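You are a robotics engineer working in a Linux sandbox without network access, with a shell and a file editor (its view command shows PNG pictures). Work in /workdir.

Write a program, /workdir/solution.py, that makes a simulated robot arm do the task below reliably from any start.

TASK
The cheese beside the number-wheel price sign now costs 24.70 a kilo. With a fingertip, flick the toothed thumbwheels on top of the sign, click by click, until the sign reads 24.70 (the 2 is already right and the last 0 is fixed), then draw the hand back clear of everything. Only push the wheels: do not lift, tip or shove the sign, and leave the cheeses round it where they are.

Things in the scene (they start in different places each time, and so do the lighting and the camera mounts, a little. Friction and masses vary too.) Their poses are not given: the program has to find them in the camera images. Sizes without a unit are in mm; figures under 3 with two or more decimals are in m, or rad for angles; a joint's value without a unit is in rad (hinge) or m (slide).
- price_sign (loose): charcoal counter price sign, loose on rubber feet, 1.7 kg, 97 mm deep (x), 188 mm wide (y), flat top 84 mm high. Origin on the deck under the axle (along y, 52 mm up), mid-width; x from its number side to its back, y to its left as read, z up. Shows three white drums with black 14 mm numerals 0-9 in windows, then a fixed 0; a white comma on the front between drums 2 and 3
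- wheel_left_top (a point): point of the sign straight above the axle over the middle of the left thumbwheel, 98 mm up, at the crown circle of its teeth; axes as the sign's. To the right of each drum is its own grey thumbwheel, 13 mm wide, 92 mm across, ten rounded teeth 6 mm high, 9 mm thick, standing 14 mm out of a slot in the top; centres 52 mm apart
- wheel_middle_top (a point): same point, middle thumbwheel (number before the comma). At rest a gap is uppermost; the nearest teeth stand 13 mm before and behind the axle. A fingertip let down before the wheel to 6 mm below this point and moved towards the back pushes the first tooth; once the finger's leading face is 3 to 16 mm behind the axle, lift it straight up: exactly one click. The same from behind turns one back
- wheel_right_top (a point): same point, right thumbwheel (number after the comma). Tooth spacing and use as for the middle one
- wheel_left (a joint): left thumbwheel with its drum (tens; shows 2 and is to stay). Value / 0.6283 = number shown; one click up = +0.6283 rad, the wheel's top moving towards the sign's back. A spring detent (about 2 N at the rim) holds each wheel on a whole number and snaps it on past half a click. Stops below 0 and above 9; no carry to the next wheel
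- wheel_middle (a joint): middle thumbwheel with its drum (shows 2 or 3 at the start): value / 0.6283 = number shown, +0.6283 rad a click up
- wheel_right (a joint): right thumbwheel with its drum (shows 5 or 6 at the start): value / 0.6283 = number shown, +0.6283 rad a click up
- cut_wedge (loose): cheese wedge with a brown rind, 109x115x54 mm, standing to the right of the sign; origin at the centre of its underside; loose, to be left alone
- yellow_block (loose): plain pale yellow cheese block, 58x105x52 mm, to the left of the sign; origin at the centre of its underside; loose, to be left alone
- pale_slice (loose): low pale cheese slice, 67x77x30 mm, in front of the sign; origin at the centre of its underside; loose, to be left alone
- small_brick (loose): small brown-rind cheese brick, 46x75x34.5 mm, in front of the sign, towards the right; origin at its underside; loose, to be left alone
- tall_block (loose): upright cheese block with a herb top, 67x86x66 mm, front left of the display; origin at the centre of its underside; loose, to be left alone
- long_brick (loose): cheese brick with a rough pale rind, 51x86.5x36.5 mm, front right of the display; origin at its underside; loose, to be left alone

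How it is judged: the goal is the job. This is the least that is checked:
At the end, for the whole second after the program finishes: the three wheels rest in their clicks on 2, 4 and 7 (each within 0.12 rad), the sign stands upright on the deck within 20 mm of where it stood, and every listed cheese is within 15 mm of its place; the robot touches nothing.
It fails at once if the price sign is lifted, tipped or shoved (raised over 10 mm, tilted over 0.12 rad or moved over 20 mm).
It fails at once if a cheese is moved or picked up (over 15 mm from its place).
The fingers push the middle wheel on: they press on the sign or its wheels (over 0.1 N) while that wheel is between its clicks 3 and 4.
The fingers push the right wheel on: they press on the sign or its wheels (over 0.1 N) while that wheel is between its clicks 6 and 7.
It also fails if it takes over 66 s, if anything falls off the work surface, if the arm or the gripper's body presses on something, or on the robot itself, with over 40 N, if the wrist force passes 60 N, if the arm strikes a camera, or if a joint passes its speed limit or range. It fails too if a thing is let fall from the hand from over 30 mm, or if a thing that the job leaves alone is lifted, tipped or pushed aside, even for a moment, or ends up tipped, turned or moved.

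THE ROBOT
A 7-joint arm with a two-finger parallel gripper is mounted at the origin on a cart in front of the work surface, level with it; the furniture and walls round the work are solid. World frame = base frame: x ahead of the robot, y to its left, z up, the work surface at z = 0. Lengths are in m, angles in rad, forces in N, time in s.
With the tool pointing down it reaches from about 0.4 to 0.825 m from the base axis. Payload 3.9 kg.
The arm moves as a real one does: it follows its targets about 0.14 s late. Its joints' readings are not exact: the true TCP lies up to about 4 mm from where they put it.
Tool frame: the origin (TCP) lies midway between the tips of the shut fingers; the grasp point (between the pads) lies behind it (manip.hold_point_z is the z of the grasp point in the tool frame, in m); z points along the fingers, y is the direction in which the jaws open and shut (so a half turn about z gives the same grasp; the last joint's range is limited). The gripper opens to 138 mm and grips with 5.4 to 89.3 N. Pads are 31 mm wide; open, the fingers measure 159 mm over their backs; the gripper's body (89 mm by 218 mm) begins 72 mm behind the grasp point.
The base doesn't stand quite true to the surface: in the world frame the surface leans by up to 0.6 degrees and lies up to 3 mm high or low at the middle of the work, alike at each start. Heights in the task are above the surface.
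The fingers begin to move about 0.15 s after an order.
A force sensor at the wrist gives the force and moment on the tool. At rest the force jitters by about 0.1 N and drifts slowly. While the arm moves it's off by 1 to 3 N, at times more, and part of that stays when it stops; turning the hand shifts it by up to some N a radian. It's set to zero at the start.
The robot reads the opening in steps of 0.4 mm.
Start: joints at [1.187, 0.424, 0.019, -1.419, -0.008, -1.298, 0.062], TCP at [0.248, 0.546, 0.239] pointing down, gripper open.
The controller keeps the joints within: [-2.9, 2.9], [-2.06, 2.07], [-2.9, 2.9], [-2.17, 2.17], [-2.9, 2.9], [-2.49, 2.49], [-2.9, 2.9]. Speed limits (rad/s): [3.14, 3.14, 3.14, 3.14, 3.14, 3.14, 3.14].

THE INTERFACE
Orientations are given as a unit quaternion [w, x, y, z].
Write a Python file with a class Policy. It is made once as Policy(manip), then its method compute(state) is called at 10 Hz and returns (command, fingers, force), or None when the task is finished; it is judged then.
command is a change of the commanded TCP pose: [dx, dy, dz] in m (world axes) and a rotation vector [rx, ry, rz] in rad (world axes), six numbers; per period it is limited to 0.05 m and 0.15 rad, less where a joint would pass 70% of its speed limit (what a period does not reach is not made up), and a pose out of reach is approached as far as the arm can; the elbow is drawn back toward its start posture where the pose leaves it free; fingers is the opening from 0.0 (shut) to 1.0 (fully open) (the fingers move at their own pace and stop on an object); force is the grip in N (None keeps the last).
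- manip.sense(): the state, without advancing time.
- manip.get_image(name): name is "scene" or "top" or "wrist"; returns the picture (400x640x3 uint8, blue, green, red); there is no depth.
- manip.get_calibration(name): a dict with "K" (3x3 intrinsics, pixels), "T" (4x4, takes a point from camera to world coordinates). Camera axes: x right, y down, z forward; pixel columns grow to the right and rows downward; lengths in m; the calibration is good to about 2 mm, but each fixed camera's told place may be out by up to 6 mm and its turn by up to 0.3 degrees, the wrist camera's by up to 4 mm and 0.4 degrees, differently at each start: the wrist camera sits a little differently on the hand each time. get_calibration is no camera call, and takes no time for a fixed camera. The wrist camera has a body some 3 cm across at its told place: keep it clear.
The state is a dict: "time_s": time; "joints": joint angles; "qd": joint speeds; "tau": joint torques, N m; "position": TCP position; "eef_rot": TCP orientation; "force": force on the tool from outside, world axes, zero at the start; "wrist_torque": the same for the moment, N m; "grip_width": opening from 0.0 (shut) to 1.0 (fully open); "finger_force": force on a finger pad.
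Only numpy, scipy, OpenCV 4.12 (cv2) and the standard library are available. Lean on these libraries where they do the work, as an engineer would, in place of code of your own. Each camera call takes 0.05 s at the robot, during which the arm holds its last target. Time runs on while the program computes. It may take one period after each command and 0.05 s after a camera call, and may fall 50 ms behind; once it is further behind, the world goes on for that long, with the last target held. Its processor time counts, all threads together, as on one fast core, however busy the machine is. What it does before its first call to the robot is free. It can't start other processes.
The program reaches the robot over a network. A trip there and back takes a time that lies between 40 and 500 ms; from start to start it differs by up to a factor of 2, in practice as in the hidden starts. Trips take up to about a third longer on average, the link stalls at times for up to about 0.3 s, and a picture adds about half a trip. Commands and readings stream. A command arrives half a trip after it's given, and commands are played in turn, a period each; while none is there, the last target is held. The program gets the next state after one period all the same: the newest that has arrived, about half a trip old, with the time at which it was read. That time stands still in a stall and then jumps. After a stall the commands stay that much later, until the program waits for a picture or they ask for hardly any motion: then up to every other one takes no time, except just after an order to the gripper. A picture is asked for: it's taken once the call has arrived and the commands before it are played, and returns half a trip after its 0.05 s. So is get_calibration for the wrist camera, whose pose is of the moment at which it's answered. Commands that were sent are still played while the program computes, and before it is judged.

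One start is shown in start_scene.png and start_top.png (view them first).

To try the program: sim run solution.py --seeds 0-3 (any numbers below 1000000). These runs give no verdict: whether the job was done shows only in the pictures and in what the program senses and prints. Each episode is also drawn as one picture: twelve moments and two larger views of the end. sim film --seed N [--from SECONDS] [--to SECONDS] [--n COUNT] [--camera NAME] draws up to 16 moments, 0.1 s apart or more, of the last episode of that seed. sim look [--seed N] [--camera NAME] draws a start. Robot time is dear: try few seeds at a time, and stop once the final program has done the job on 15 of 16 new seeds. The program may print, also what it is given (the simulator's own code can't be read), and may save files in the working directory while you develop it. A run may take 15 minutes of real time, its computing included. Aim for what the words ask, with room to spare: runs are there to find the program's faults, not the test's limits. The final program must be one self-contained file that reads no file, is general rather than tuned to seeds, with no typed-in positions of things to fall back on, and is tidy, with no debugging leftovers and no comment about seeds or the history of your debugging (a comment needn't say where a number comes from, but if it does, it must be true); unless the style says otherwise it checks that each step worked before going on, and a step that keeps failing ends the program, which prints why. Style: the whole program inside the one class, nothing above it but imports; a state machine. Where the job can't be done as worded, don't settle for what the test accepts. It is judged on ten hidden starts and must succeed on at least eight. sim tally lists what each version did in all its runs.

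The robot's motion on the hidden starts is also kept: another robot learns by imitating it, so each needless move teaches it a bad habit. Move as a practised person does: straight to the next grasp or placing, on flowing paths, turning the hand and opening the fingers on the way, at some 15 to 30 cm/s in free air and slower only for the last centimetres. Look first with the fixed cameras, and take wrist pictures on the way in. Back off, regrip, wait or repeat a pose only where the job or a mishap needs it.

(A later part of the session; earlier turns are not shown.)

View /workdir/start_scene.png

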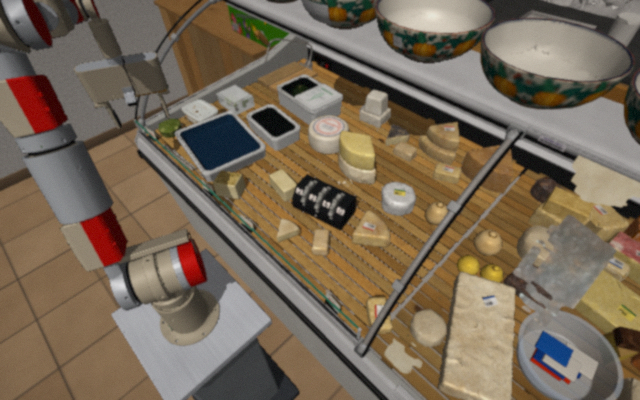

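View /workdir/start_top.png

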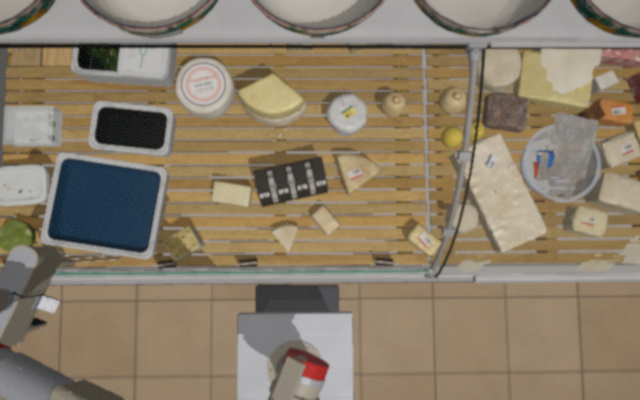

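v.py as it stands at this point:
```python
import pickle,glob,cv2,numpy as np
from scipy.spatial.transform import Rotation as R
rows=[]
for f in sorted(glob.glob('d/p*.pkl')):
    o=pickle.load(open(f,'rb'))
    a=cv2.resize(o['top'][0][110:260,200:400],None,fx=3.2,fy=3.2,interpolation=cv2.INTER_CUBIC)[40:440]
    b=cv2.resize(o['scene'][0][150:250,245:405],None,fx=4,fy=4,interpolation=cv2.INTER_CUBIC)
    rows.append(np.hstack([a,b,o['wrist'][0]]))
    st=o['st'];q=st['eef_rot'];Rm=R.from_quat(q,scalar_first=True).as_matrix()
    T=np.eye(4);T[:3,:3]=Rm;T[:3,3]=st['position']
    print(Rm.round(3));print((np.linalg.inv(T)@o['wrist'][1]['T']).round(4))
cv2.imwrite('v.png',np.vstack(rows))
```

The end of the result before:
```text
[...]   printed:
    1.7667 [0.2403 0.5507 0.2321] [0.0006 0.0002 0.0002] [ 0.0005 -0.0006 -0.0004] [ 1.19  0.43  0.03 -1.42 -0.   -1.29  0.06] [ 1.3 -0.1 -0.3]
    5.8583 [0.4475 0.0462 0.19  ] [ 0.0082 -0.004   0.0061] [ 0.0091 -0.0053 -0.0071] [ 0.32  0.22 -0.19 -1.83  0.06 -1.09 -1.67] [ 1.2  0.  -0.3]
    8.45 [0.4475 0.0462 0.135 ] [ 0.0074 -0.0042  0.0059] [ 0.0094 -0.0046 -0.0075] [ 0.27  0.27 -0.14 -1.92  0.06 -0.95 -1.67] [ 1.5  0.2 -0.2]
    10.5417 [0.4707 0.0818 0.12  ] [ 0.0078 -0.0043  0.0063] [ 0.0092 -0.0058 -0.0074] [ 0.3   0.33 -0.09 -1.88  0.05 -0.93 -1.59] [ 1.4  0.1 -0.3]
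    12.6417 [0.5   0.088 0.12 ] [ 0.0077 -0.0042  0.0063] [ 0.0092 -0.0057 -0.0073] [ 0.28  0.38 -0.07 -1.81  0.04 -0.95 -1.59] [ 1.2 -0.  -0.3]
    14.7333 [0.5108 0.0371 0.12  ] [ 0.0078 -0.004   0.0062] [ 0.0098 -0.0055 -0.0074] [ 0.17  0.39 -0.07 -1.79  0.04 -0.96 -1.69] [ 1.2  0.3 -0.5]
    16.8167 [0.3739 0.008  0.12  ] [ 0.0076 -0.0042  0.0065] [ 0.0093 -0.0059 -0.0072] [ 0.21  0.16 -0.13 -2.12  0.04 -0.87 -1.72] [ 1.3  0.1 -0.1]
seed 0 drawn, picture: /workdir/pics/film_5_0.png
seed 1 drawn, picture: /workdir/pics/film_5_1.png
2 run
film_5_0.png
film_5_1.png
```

```bash
cd /workdir; cat > v.py <<'E'
import pickle,glob,cv2,numpy as np
np.set_printoptions(suppress=True,linewidth=150)
for k,f in enumerate(sorted(glob.glob('d/h*.pkl'))):
    log,pics,c=pickle.load(open(f,'rb'))
    ims=[p[0] for p in pics[1:]]
    cv2.imwrite('v%d.png'%k,np.vstack([np.hstack(ims[:3]),np.hstack(ims[3:])]))
    if k==0:
        for st,p in log: print(round(st['time_s'],2),(p*1000).round(1),(st['position']*1000).round(1),st['force'].round(1),round(st['grip_width'],3))
E
python3 v.py
```

View /workdir/v0.png

View /workdir/v1.png

View /workdir/pics/film_5_0.png

```text
0.0 [240.3 550.7 232.1] [240.3 550.7 232.1] [0. 0. 0.] 1.0
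0.68 [240.3 550.7 232.1] [240.8 550.9 232.3] [ 1.2 -0.1 -0.5] 1.0
0.78 [240.3 550.7 232.1] [240.7 550.9 232.2] [ 1.  -0.  -0.8] 1.0
0.88 [240.3 550.7 232.1] [240.8 550.9 232.3] [ 1.2 -0.2 -0.4] 1.0
0.97 [240.3 550.7 232.1] [240.8 550.9 232.3] [ 1.2 -0.  -0.4] 1.0
1.07 [240.3 550.7 232.1] [240.7 550.9 232.3] [ 1.   0.1 -0.4] 1.0
1.18 [240.3 550.7 232.1] [240.8 550.9 232.3] [ 1.2  0.1 -0.5] 1.0
1.27 [240.9 549.1 231.9] [240.8 550.9 232.3] [ 1.2  0.  -0.2] 1.0
1.86 [242.9 544.3 231.5] [240.8 550.9 232.3] [ 1.1 -0.  -0.2] 1.0
1.96 [246.1 536.6 230.9] [240.8 550.9 232.3] [ 1.2 -0.2 -0.2] 1.0
2.06 [250.3 526.2 230. ] [240.8 550.9 232.3] [ 0.9 -0.1 -0.3] 1.0
2.16 [255.6 513.3 228.9] [242.2 550.1 233.2] [ 0.6  0.4 -2. ] 1.0
2.26 [261.8 498.2 227.7] [247.6 544.9 236.4] [1.7 0.9 0.1] 1.0
2.36 [268.9 481.1 226.3] [252.5 535.2 236.6] [ 1.1  0.5 -0.1] 1.0
2.46 [276.6 462.2 224.7] [257.7 523.5 236.4] [ 0.9  0.3 -0.5] 1.0
2.55 [285.  441.7 223. ] [263.4 511.2 235.9] [ 1.1  0.6 -0.7] 1.0
2.66 [294.  419.9 221.2] [270.6 494.9 235. ] [1.2 0.4 0.5] 1.0
2.76 [303.4 397.  219.2] [277.7 477.9 233.7] [0.6 0.1 0.7] 1.0
2.86 [313.2 373.1 217.3] [285.5 459.1 232.3] [ 1.6  0.6 -0.9] 1.0
2.95 [323.3 348.6 215.2] [293.3 440.5 230.9] [ 0.2 -0.1 -0.2] 1.0
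3.05 [333.6 323.6 213.1] [302.3 418.8 229.3] [ 1.  -0.6 -1. ] 1.0
3.16 [343.9 298.5 211. ] [312.5 394.1 227.4] [ 1.7 -0.3 -0.3] 1.0
3.25 [354.3 273.3 208.9] [321.5 372.3 225.7] [ 1.6  0.9 -1.1] 1.0
3.36 [364.5 248.3 206.9] [332.5 345.8 223.6] [ 0.1  0.2 -0.6] 1.0
3.45 [374.6 223.8 204.8] [341.2 323.2 222. ] [1.3 0.1 0.4] 1.0
3.56 [384.4 199.9 202.8] [351.1 298.1 219.8] [ 0.7  0.  -0.9] 1.0
3.66 [393.8 177.  200.9] [360.7 274.1 217.8] [ 1.   0.4 -1.2] 1.0
3.76 [402.8 155.2 199.1] [371.  248.8 215.8] [ 1.9  0.4 -0.9] 1.0
3.85 [411.2 134.7 197.4] [380.1 226.2 213.9] [ 1.7  0.5 -1.1] 1.0
3.96 [419.  115.8 195.8] [390.7 200.2 211.7] [ 0.6  0.2 -1.8] 1.0
4.07 [426.   98.7 194.4] [400.7 175.2 210.2] [ 1.6  0.9 -0.3] 1.0
4.15 [432.2  83.6 193.1] [408.2 156.8 209.9] [ 1.7 -0.2 -0.2] 1.0
4.26 [437.5  70.7 192. ] [416.6 133.9 208.6] [ 1.6 -0.7 -0.3] 1.0
4.33 [441.7  60.3 191.2] [421.4 118.8 206.8] [ 1.3 -0.3  0.4] 1.0
4.47 [444.9  52.6 190.5] [427.9  93.5 202.7] [ 1.4  0.2 -1. ] 1.0
4.56 [446.9  47.8 190.1] [432.4  77.5 201.1] [ 1.6 -0.   0.1] 1.0
4.64 [447.5  46.2 190. ] [437.5  64.5 200.2] [ 2.5 -1.3 -0.3] 1.0
4.74 [447.5  46.2 190. ] [441.8  54.  199.3] [ 2.1  0.3 -0.4] 1.0
4.86 [447.5  46.2 190. ] [445.8  43.4 198.5] [ 1.5 -0.1 -0.4] 1.0
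4.96 [447.5  46.2 190. ] [449.9  38.4 198.1] [ 1.3 -1.1 -0.5] 1.0
5.06 [447.5  46.2 190. ] [452.4  38.1 197.4] [ 1.2  0.2 -0.3] 1.0
5.17 [447.5  46.2 190. ] [453.6  39.9 196.9] [ 1.3  0.2 -0.2] 1.0
5.26 [447.5  46.2 190. ] [454.1  41.3 196.6] [ 1.3  0.5 -0.6] 1.0
5.37 [447.5  46.2 189.3] [454.5  42.4 196.4] [ 1.3  0.2 -0.2] 1.0
5.97 [447.5  46.2 187.3] [455.8  42.1 196.1] [ 1.   0.2 -0.2] 1.0
6.04 [447.5  46.2 184.3] [455.8  42.  196.1] [ 1.2  0.  -0.2] 1.0
6.14 [447.5  46.2 180.4] [455.9  42.1 196. ] [ 0.9  0.2 -0.2] 1.0
6.26 [447.5  46.2 175.7] [457.1  42.2 195.9] [ 1.   0.4 -0.2] 0.907
6.37 [447.5  46.2 170.6] [458.4  42.4 194.7] [ 1.5  0.2 -0.5] 0.704
6.46 [447.5  46.2 165.2] [456.8  42.2 192.7] [ 1.4  0.2 -0.2] 0.526
6.56 [447.5  46.2 159.8] [456.   42.  189.9] [1.4 0.4 0.2] 0.328
6.66 [447.5  46.2 154.4] [455.8  42.  185.3] [ 1.1  0.  -0.3] 0.131
6.73 [447.5  46.2 149.3] [455.6  41.8 181.1] [ 1.2 -0.4  0.1] 0.029
6.87 [447.5  46.2 144.6] [455.4  41.6 173.2] [ 1.8  0.5 -0.4] 0.003
6.96 [447.5  46.2 140.7] [455.4  41.4 167.8] [ 0.9  0.6 -0.1] 0.003
7.06 [447.5  46.2 137.7] [455.3  41.2 162.2] [ 1.5 -0.2 -0.5] 0.003
7.16 [447.5  46.2 135.7] [455.2  41.5 156.9] [ 1.1  0.8 -0.5] 0.003
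7.26 [447.5  46.2 135. ] [455.2  41.7 152.2] [ 1.3 -0.1 -0.5] 0.003
7.33 [447.5  46.2 135. ] [455.2  41.7 149.1] [ 1.2  0.1 -0.2] 0.003
7.47 [447.5  46.2 135. ] [455.1  41.8 144.8] [ 1.4 -0.  -0.1] 0.003
7.55 [447.5  46.2 135. ] [455.1  41.8 143. ] [ 1.2  0.  -0.4] 0.003
7.65 [447.5  46.2 135. ] [455.1  41.9 141.9] [ 1.5  0.  -0.4] 0.003
7.76 [447.5  46.2 135. ] [455.1  42.  141.6] [ 1.5 -0.  -0.1] 0.003
7.84 [447.5  46.2 135. ] [455.1  42.1 141.4] [ 1.4  0.3 -0.1] 0.003
7.96 [448.2  47.2 134.6] [455.   42.3 141.2] [ 1.6  0.  -0.2] 0.003
8.54 [450.   49.9 133.4] [455.   42.  140.9] [ 1.4  0.2 -0.2] 0.003
8.65 [452.5  53.9 131.8] [455.   41.9 140.9] [ 1.4  0.2 -0.2] 0.003
8.73 [455.7  58.7 129.7] [455.   42.  140.9] [ 1.5 -0.  -0.2] 0.003
8.85 [459.1  64.  127.5] [455.4  42.9 140.9] [ 1.5 -0.1 -0.1] 0.003
8.95 [462.5  69.2 125.3] [455.8  44.5 139.7] [ 1.3 -0.3 -0.3] 0.003
9.05 [465.7  74.1 123.2] [455.9  47.7 137. ] [ 0.9 -0.2 -0.7] 0.003
9.15 [468.3  78.1 121.6] [459.8  52.4 135.3] [ 1.4 -0.   0.2] 0.003
9.26 [470.   80.8 120.4] [464.7  58.4 133.5] [ 1.4  0.3 -0.2] 0.003
9.35 [470.7  81.8 120. ] [468.4  63.5 131.7] [ 1.2 -0.2 -0.3] 0.003
9.45 [470.7  81.8 120. ] [471.9  68.6 129.8] [ 1.3  0.4 -0.4] 0.003
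9.55 [470.7  81.8 120. ] [474.8  72.8 128.2] [ 1.6  0.6 -0.3] 0.003
9.64 [470.7  81.8 120. ] [476.6  75.7 127.1] [ 1.5  0.1 -0.5] 0.003
9.75 [470.7  81.8 120. ] [477.6  77.8 126.5] [ 1.4  0.3 -0.1] 0.003
9.85 [470.7  81.8 120. ] [477.8  78.7 126.5] [ 1.1  0.1 -0.2] 0.003
9.95 [470.7  81.8 120. ] [477.9  79.  126.4] [ 1.   0.1 -0.4] 0.003
10.05 [471.5  81.9 120. ] [478.   78.8 126.4] [ 1.3  0.2 -0.2] 0.003
10.65 [473.7  82.4 120. ] [478.5  77.5 126.3] [ 1.4  0.2 -0.2] 0.003
10.74 [477.   83.1 120. ] [478.5  77.5 126.3] [ 1.5  0.1 -0.3] 0.003
10.85 [481.  84. 120.] [478.5  77.5 126.3] [ 1.4  0.2 -0.3] 0.003
10.96 [485.3  84.9 120. ] [478.7  77.6 126.4] [ 0.4  0.2 -0.2] 0.003
11.06 [489.7  85.8 120. ] [481.9  78.1 126.9] [ 1.1  0.2 -0.2] 0.003
11.15 [493.7  86.7 120. ] [484.5  78.8 126.9] [ 1.2  0.  -0.7] 0.003
11.24 [496.9  87.4 120. ] [487.8  79.5 126.7] [ 1.1  0.3 -0.4] 0.003
11.35 [499.2  87.8 120. ] [492.3  80.5 126.6] [ 1.5  0.6 -0.5] 0.003
11.44 [500.  88. 120.] [496.1  81.3 126.5] [ 1.2 -0.3 -0.6] 0.003
11.55 [500.  88. 120.] [500.4  82.2 126.4] [ 1.4  0.1 -0.1] 0.003
11.65 [500.  88. 120.] [503.7  82.9 126.4] [ 1.4 -0.1 -0.4] 0.003
11.75 [500.  88. 120.] [506.1  83.4 126.4] [ 1.6  0.2 -0.5] 0.003
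11.84 [500.  88. 120.] [507.1  83.6 126.4] [ 1.3 -0.1 -0.2] 0.003
11.96 [500.  88. 120.] [507.4  83.7 126.5] [ 1.3 -0.  -0.3] 0.003
12.04 [500.  88. 120.] [507.5  83.7 126.4] [ 1.5 -0.1 -0.4] 0.003
12.15 [500.3  86.6 120. ] [507.6  83.7 126.4] [ 1.2 -0.  -0.5] 0.003
12.74 [501.1  82.7 120. ] [507.7  83.8 126.3] [ 1.2 -0.1 -0.2] 0.003
12.84 [502.3  77.  120. ] [507.7  83.7 126.3] [ 1.3  0.1 -0.4] 0.003
12.94 [503.8  70.1 120. ] [507.8  83.6 126.3] [ 1.3  0.2 -0.2] 0.003
13.03 [505.4  62.6 120. ] [507.9  83.  126.3] [ 1.1  0.1 -0.1] 0.003
13.13 [507.  55. 120.] [508.1  81.6 126.3] [1.4 0.4 0. ] 0.003
13.24 [508.5  48.1 120. ] [509.   75.  126.4] [ 1.2  0.1 -0.3] 0.003
13.34 [509.7  42.4 120. ] [511.4  67.4 126.9] [ 2.1  0.1 -0.4] 0.003
13.43 [510.5  38.6 120. ] [512.7  61.3 126.8] [ 1.5  0.1 -0.7] 0.003
13.54 [510.8  37.1 120. ] [514.6  52.2 126.6] [ 1.2  0.2 -0.3] 0.003
13.65 [510.8  37.1 120. ] [516.   44.4 126.5] [ 1.8  0.2 -0.6] 0.003
13.74 [510.8  37.1 120. ] [517.1  38.3 126.5] [ 1.8  0.  -0.1] 0.003
13.84 [510.8  37.1 120. ] [518.1  32.2 126.5] [ 1.6  0.2 -0.9] 0.003
13.94 [510.8  37.1 120. ] [518.3  30.2 126.5] [ 1.2  0.7 -0.6] 0.003
14.04 [510.8  37.1 120. ] [518.4  31.2 126.5] [ 1.4  0.3 -0.1] 0.003
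14.14 [510.8  37.1 120. ] [518.4  31.4 126.5] [ 1.2  0.3 -0.3] 0.003
14.24 [507.   36.3 120. ] [518.3  31.4 126.5] [ 1.3  0.4 -0.3] 0.003
14.82 [496.6  34.1 120. ] [518.6  33.1 126.3] [ 1.4  0.1 -0.3] 0.003
14.93 [481.2  30.8 120. ] [518.7  33.  126.3] [ 1.3  0.4 -0.3] 0.003
15.03 [462.6  26.9 120. ] [518.7  32.9 126.3] [ 1.4  0.1 -0.3] 0.003
15.12 [442.3  22.6 120. ] [519.   32.8 125.9] [ 5.5  0.  -1.7] 0.003
15.23 [422.1  18.3 120. ] [507.   31.2 125.6] [ 1.6  0.9 -1. ] 0.003
15.32 [403.4  14.3 120. ] [493.8  28.2 126. ] [ 2.3  0.1 -0.9] 0.003
15.43 [388.1  11.1 120. ] [474.8  23.9 126.5] [ 1.4 -0.2  0.3] 0.003
15.53 [377.7   8.8 120. ] [455.2  19.6 126.9] [ 1.3  0.6 -0.3] 0.003
15.63 [373.9   8.  120. ] [434.9  15.5 127.1] [ 1.2 -0.1 -0.6] 0.003
15.73 [373.9   8.  120. ] [414.2  11.5 127.3] [ 0.2  0.8 -1.1] 0.003
15.82 [373.9   8.  120. ] [400.1   8.4 127.5] [ 0.9  0.2 -0.7] 0.003
15.93 [373.9   8.  120. ] [389.    5.8 127.4] [ 0.6  0.1 -0.2] 0.003
16.02 [373.9   8.  120. ] [383.7   4.4 127.1] [ 0.5  0.  -0.2] 0.003
16.12 [373.9   8.  120. ] [382.3   4.1 126.8] [ 1.3 -0.  -0.4] 0.003
16.23 [373.9   8.  120. ] [381.9   4.  126.6] [ 1.3  0.2 -0.3] 0.003
```

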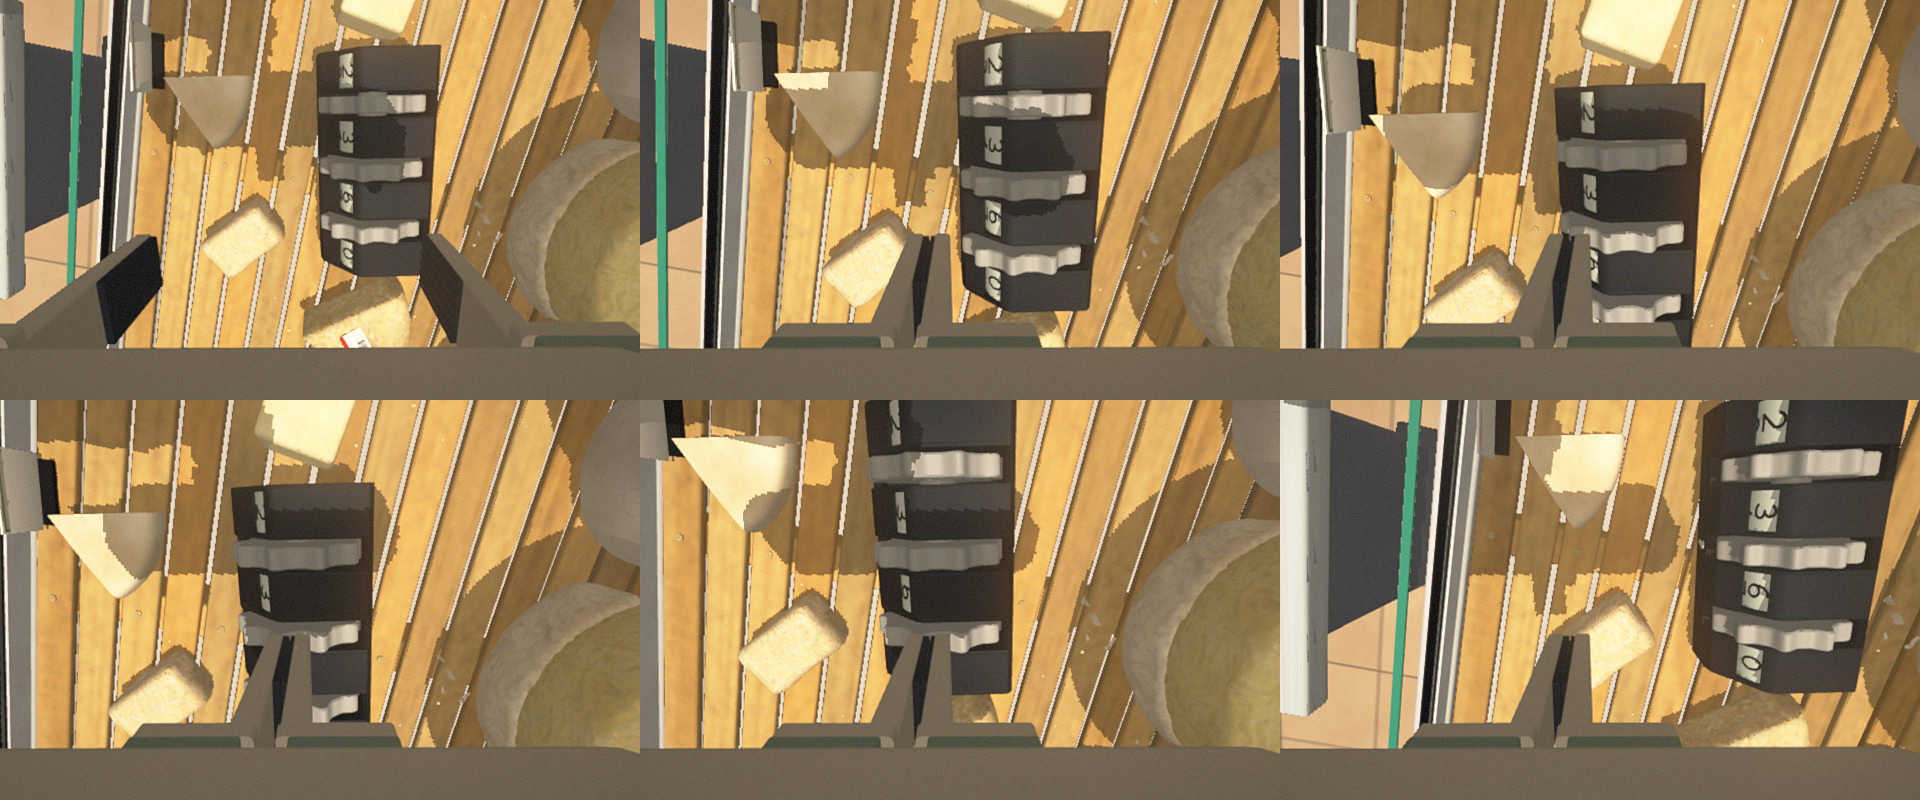

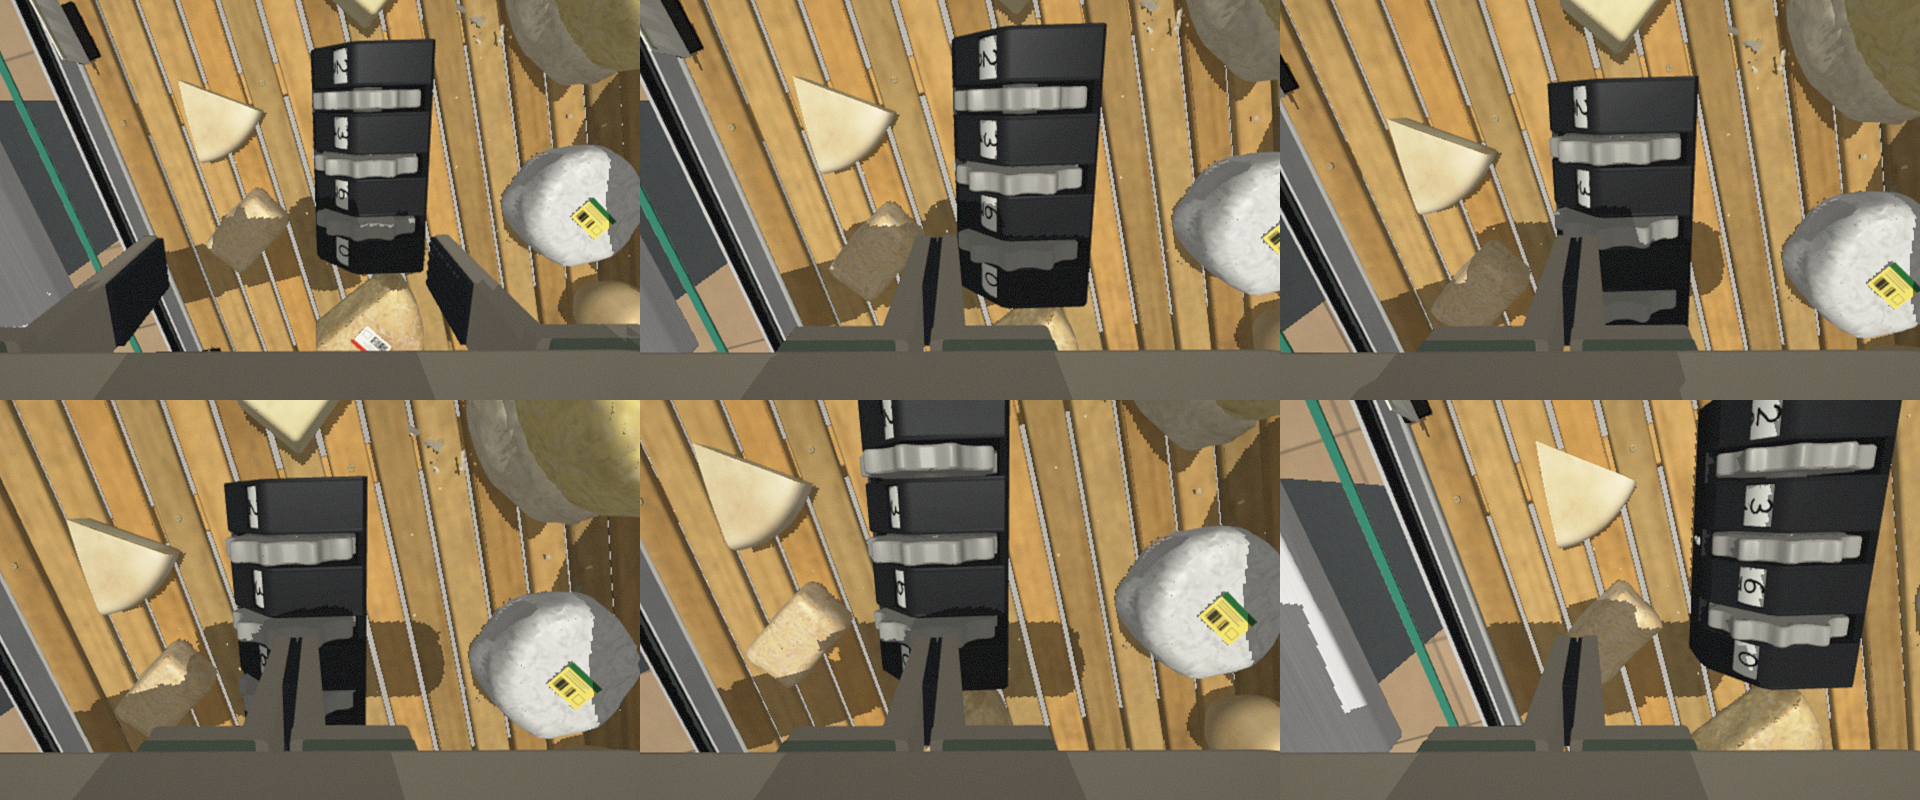

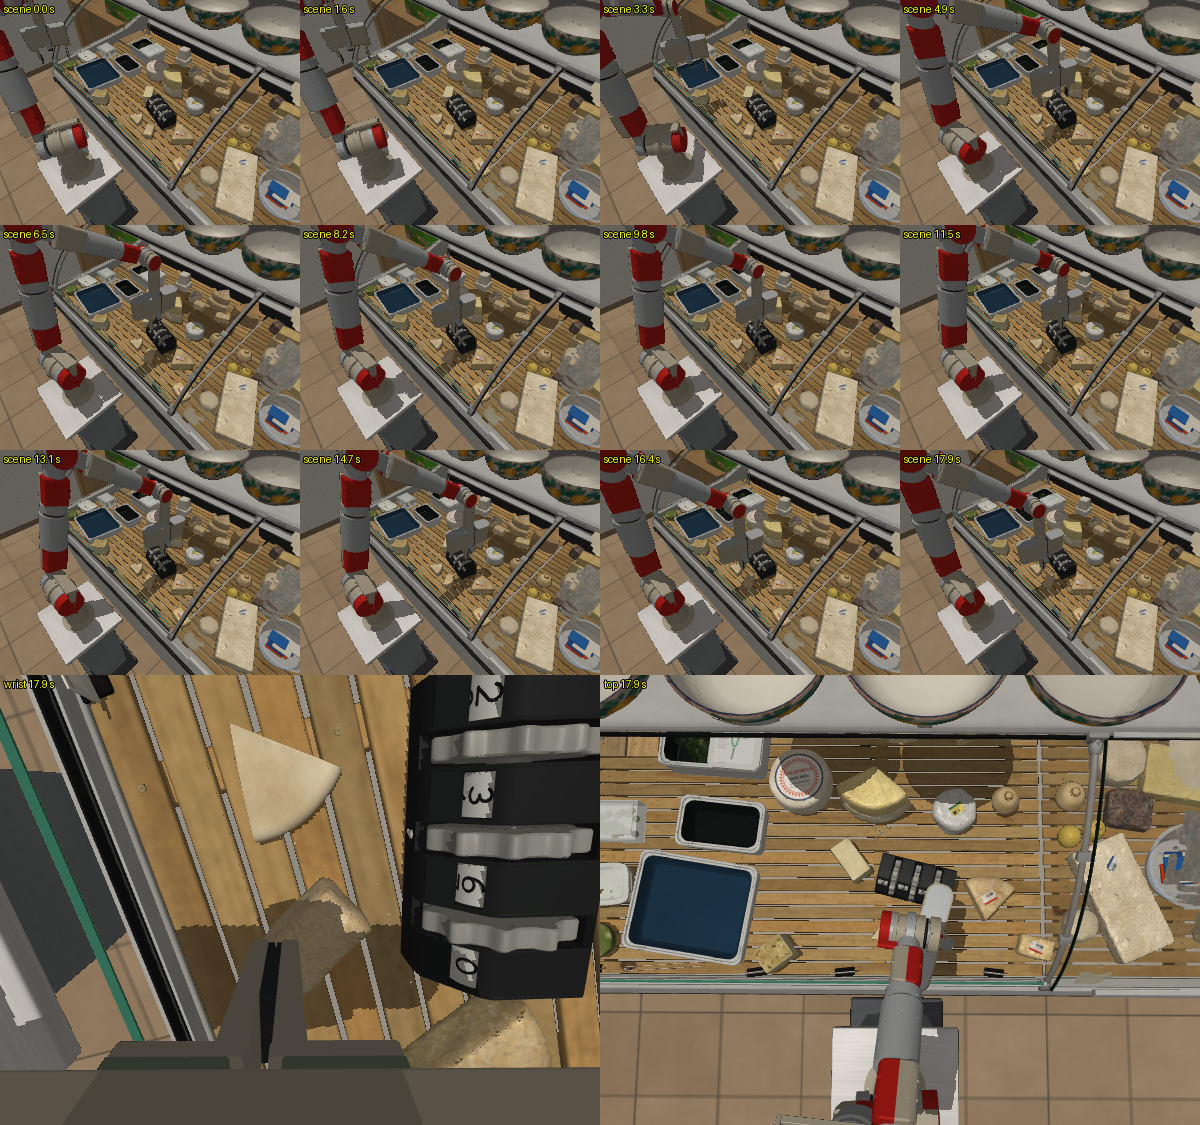

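```bash
cd /workdir; cat > v.py <<'E'
import pickle,glob,cv2,numpy as np
F=[pickle.load(open(f,'rb')) for f in sorted(glob.glob('d/h*.pkl'))]
def z(im,x0,x1,y0,y1,k):
    im=(255*(im/255.)**.7).astype(np.uint8)
    return cv2.resize(im[y0:y1,x0:x1],None,fx=k,fy=k,interpolation=cv2.INTER_CUBIC)
cv2.imwrite('v0.png',np.hstack([z(f[1][2][0],250,490,10,330,4) for f in F]))
cv2.imwrite('v1.png',np.hstack([z(f[1][6][0],400,640,0,320,4) for f in F]))
cv2.imwrite('v2.png',np.vstack([np.hstack([z(f[1][1][0],80,200,220,360,4),z(f[1][1][0],400,520,220,360,4),z(f[1][6][0],230,350,220,360,4)]) for f in F]))
E
python3 v.py
```

View /workdir/v0.png

View /workdir/v1.png

View /workdir/v2.png

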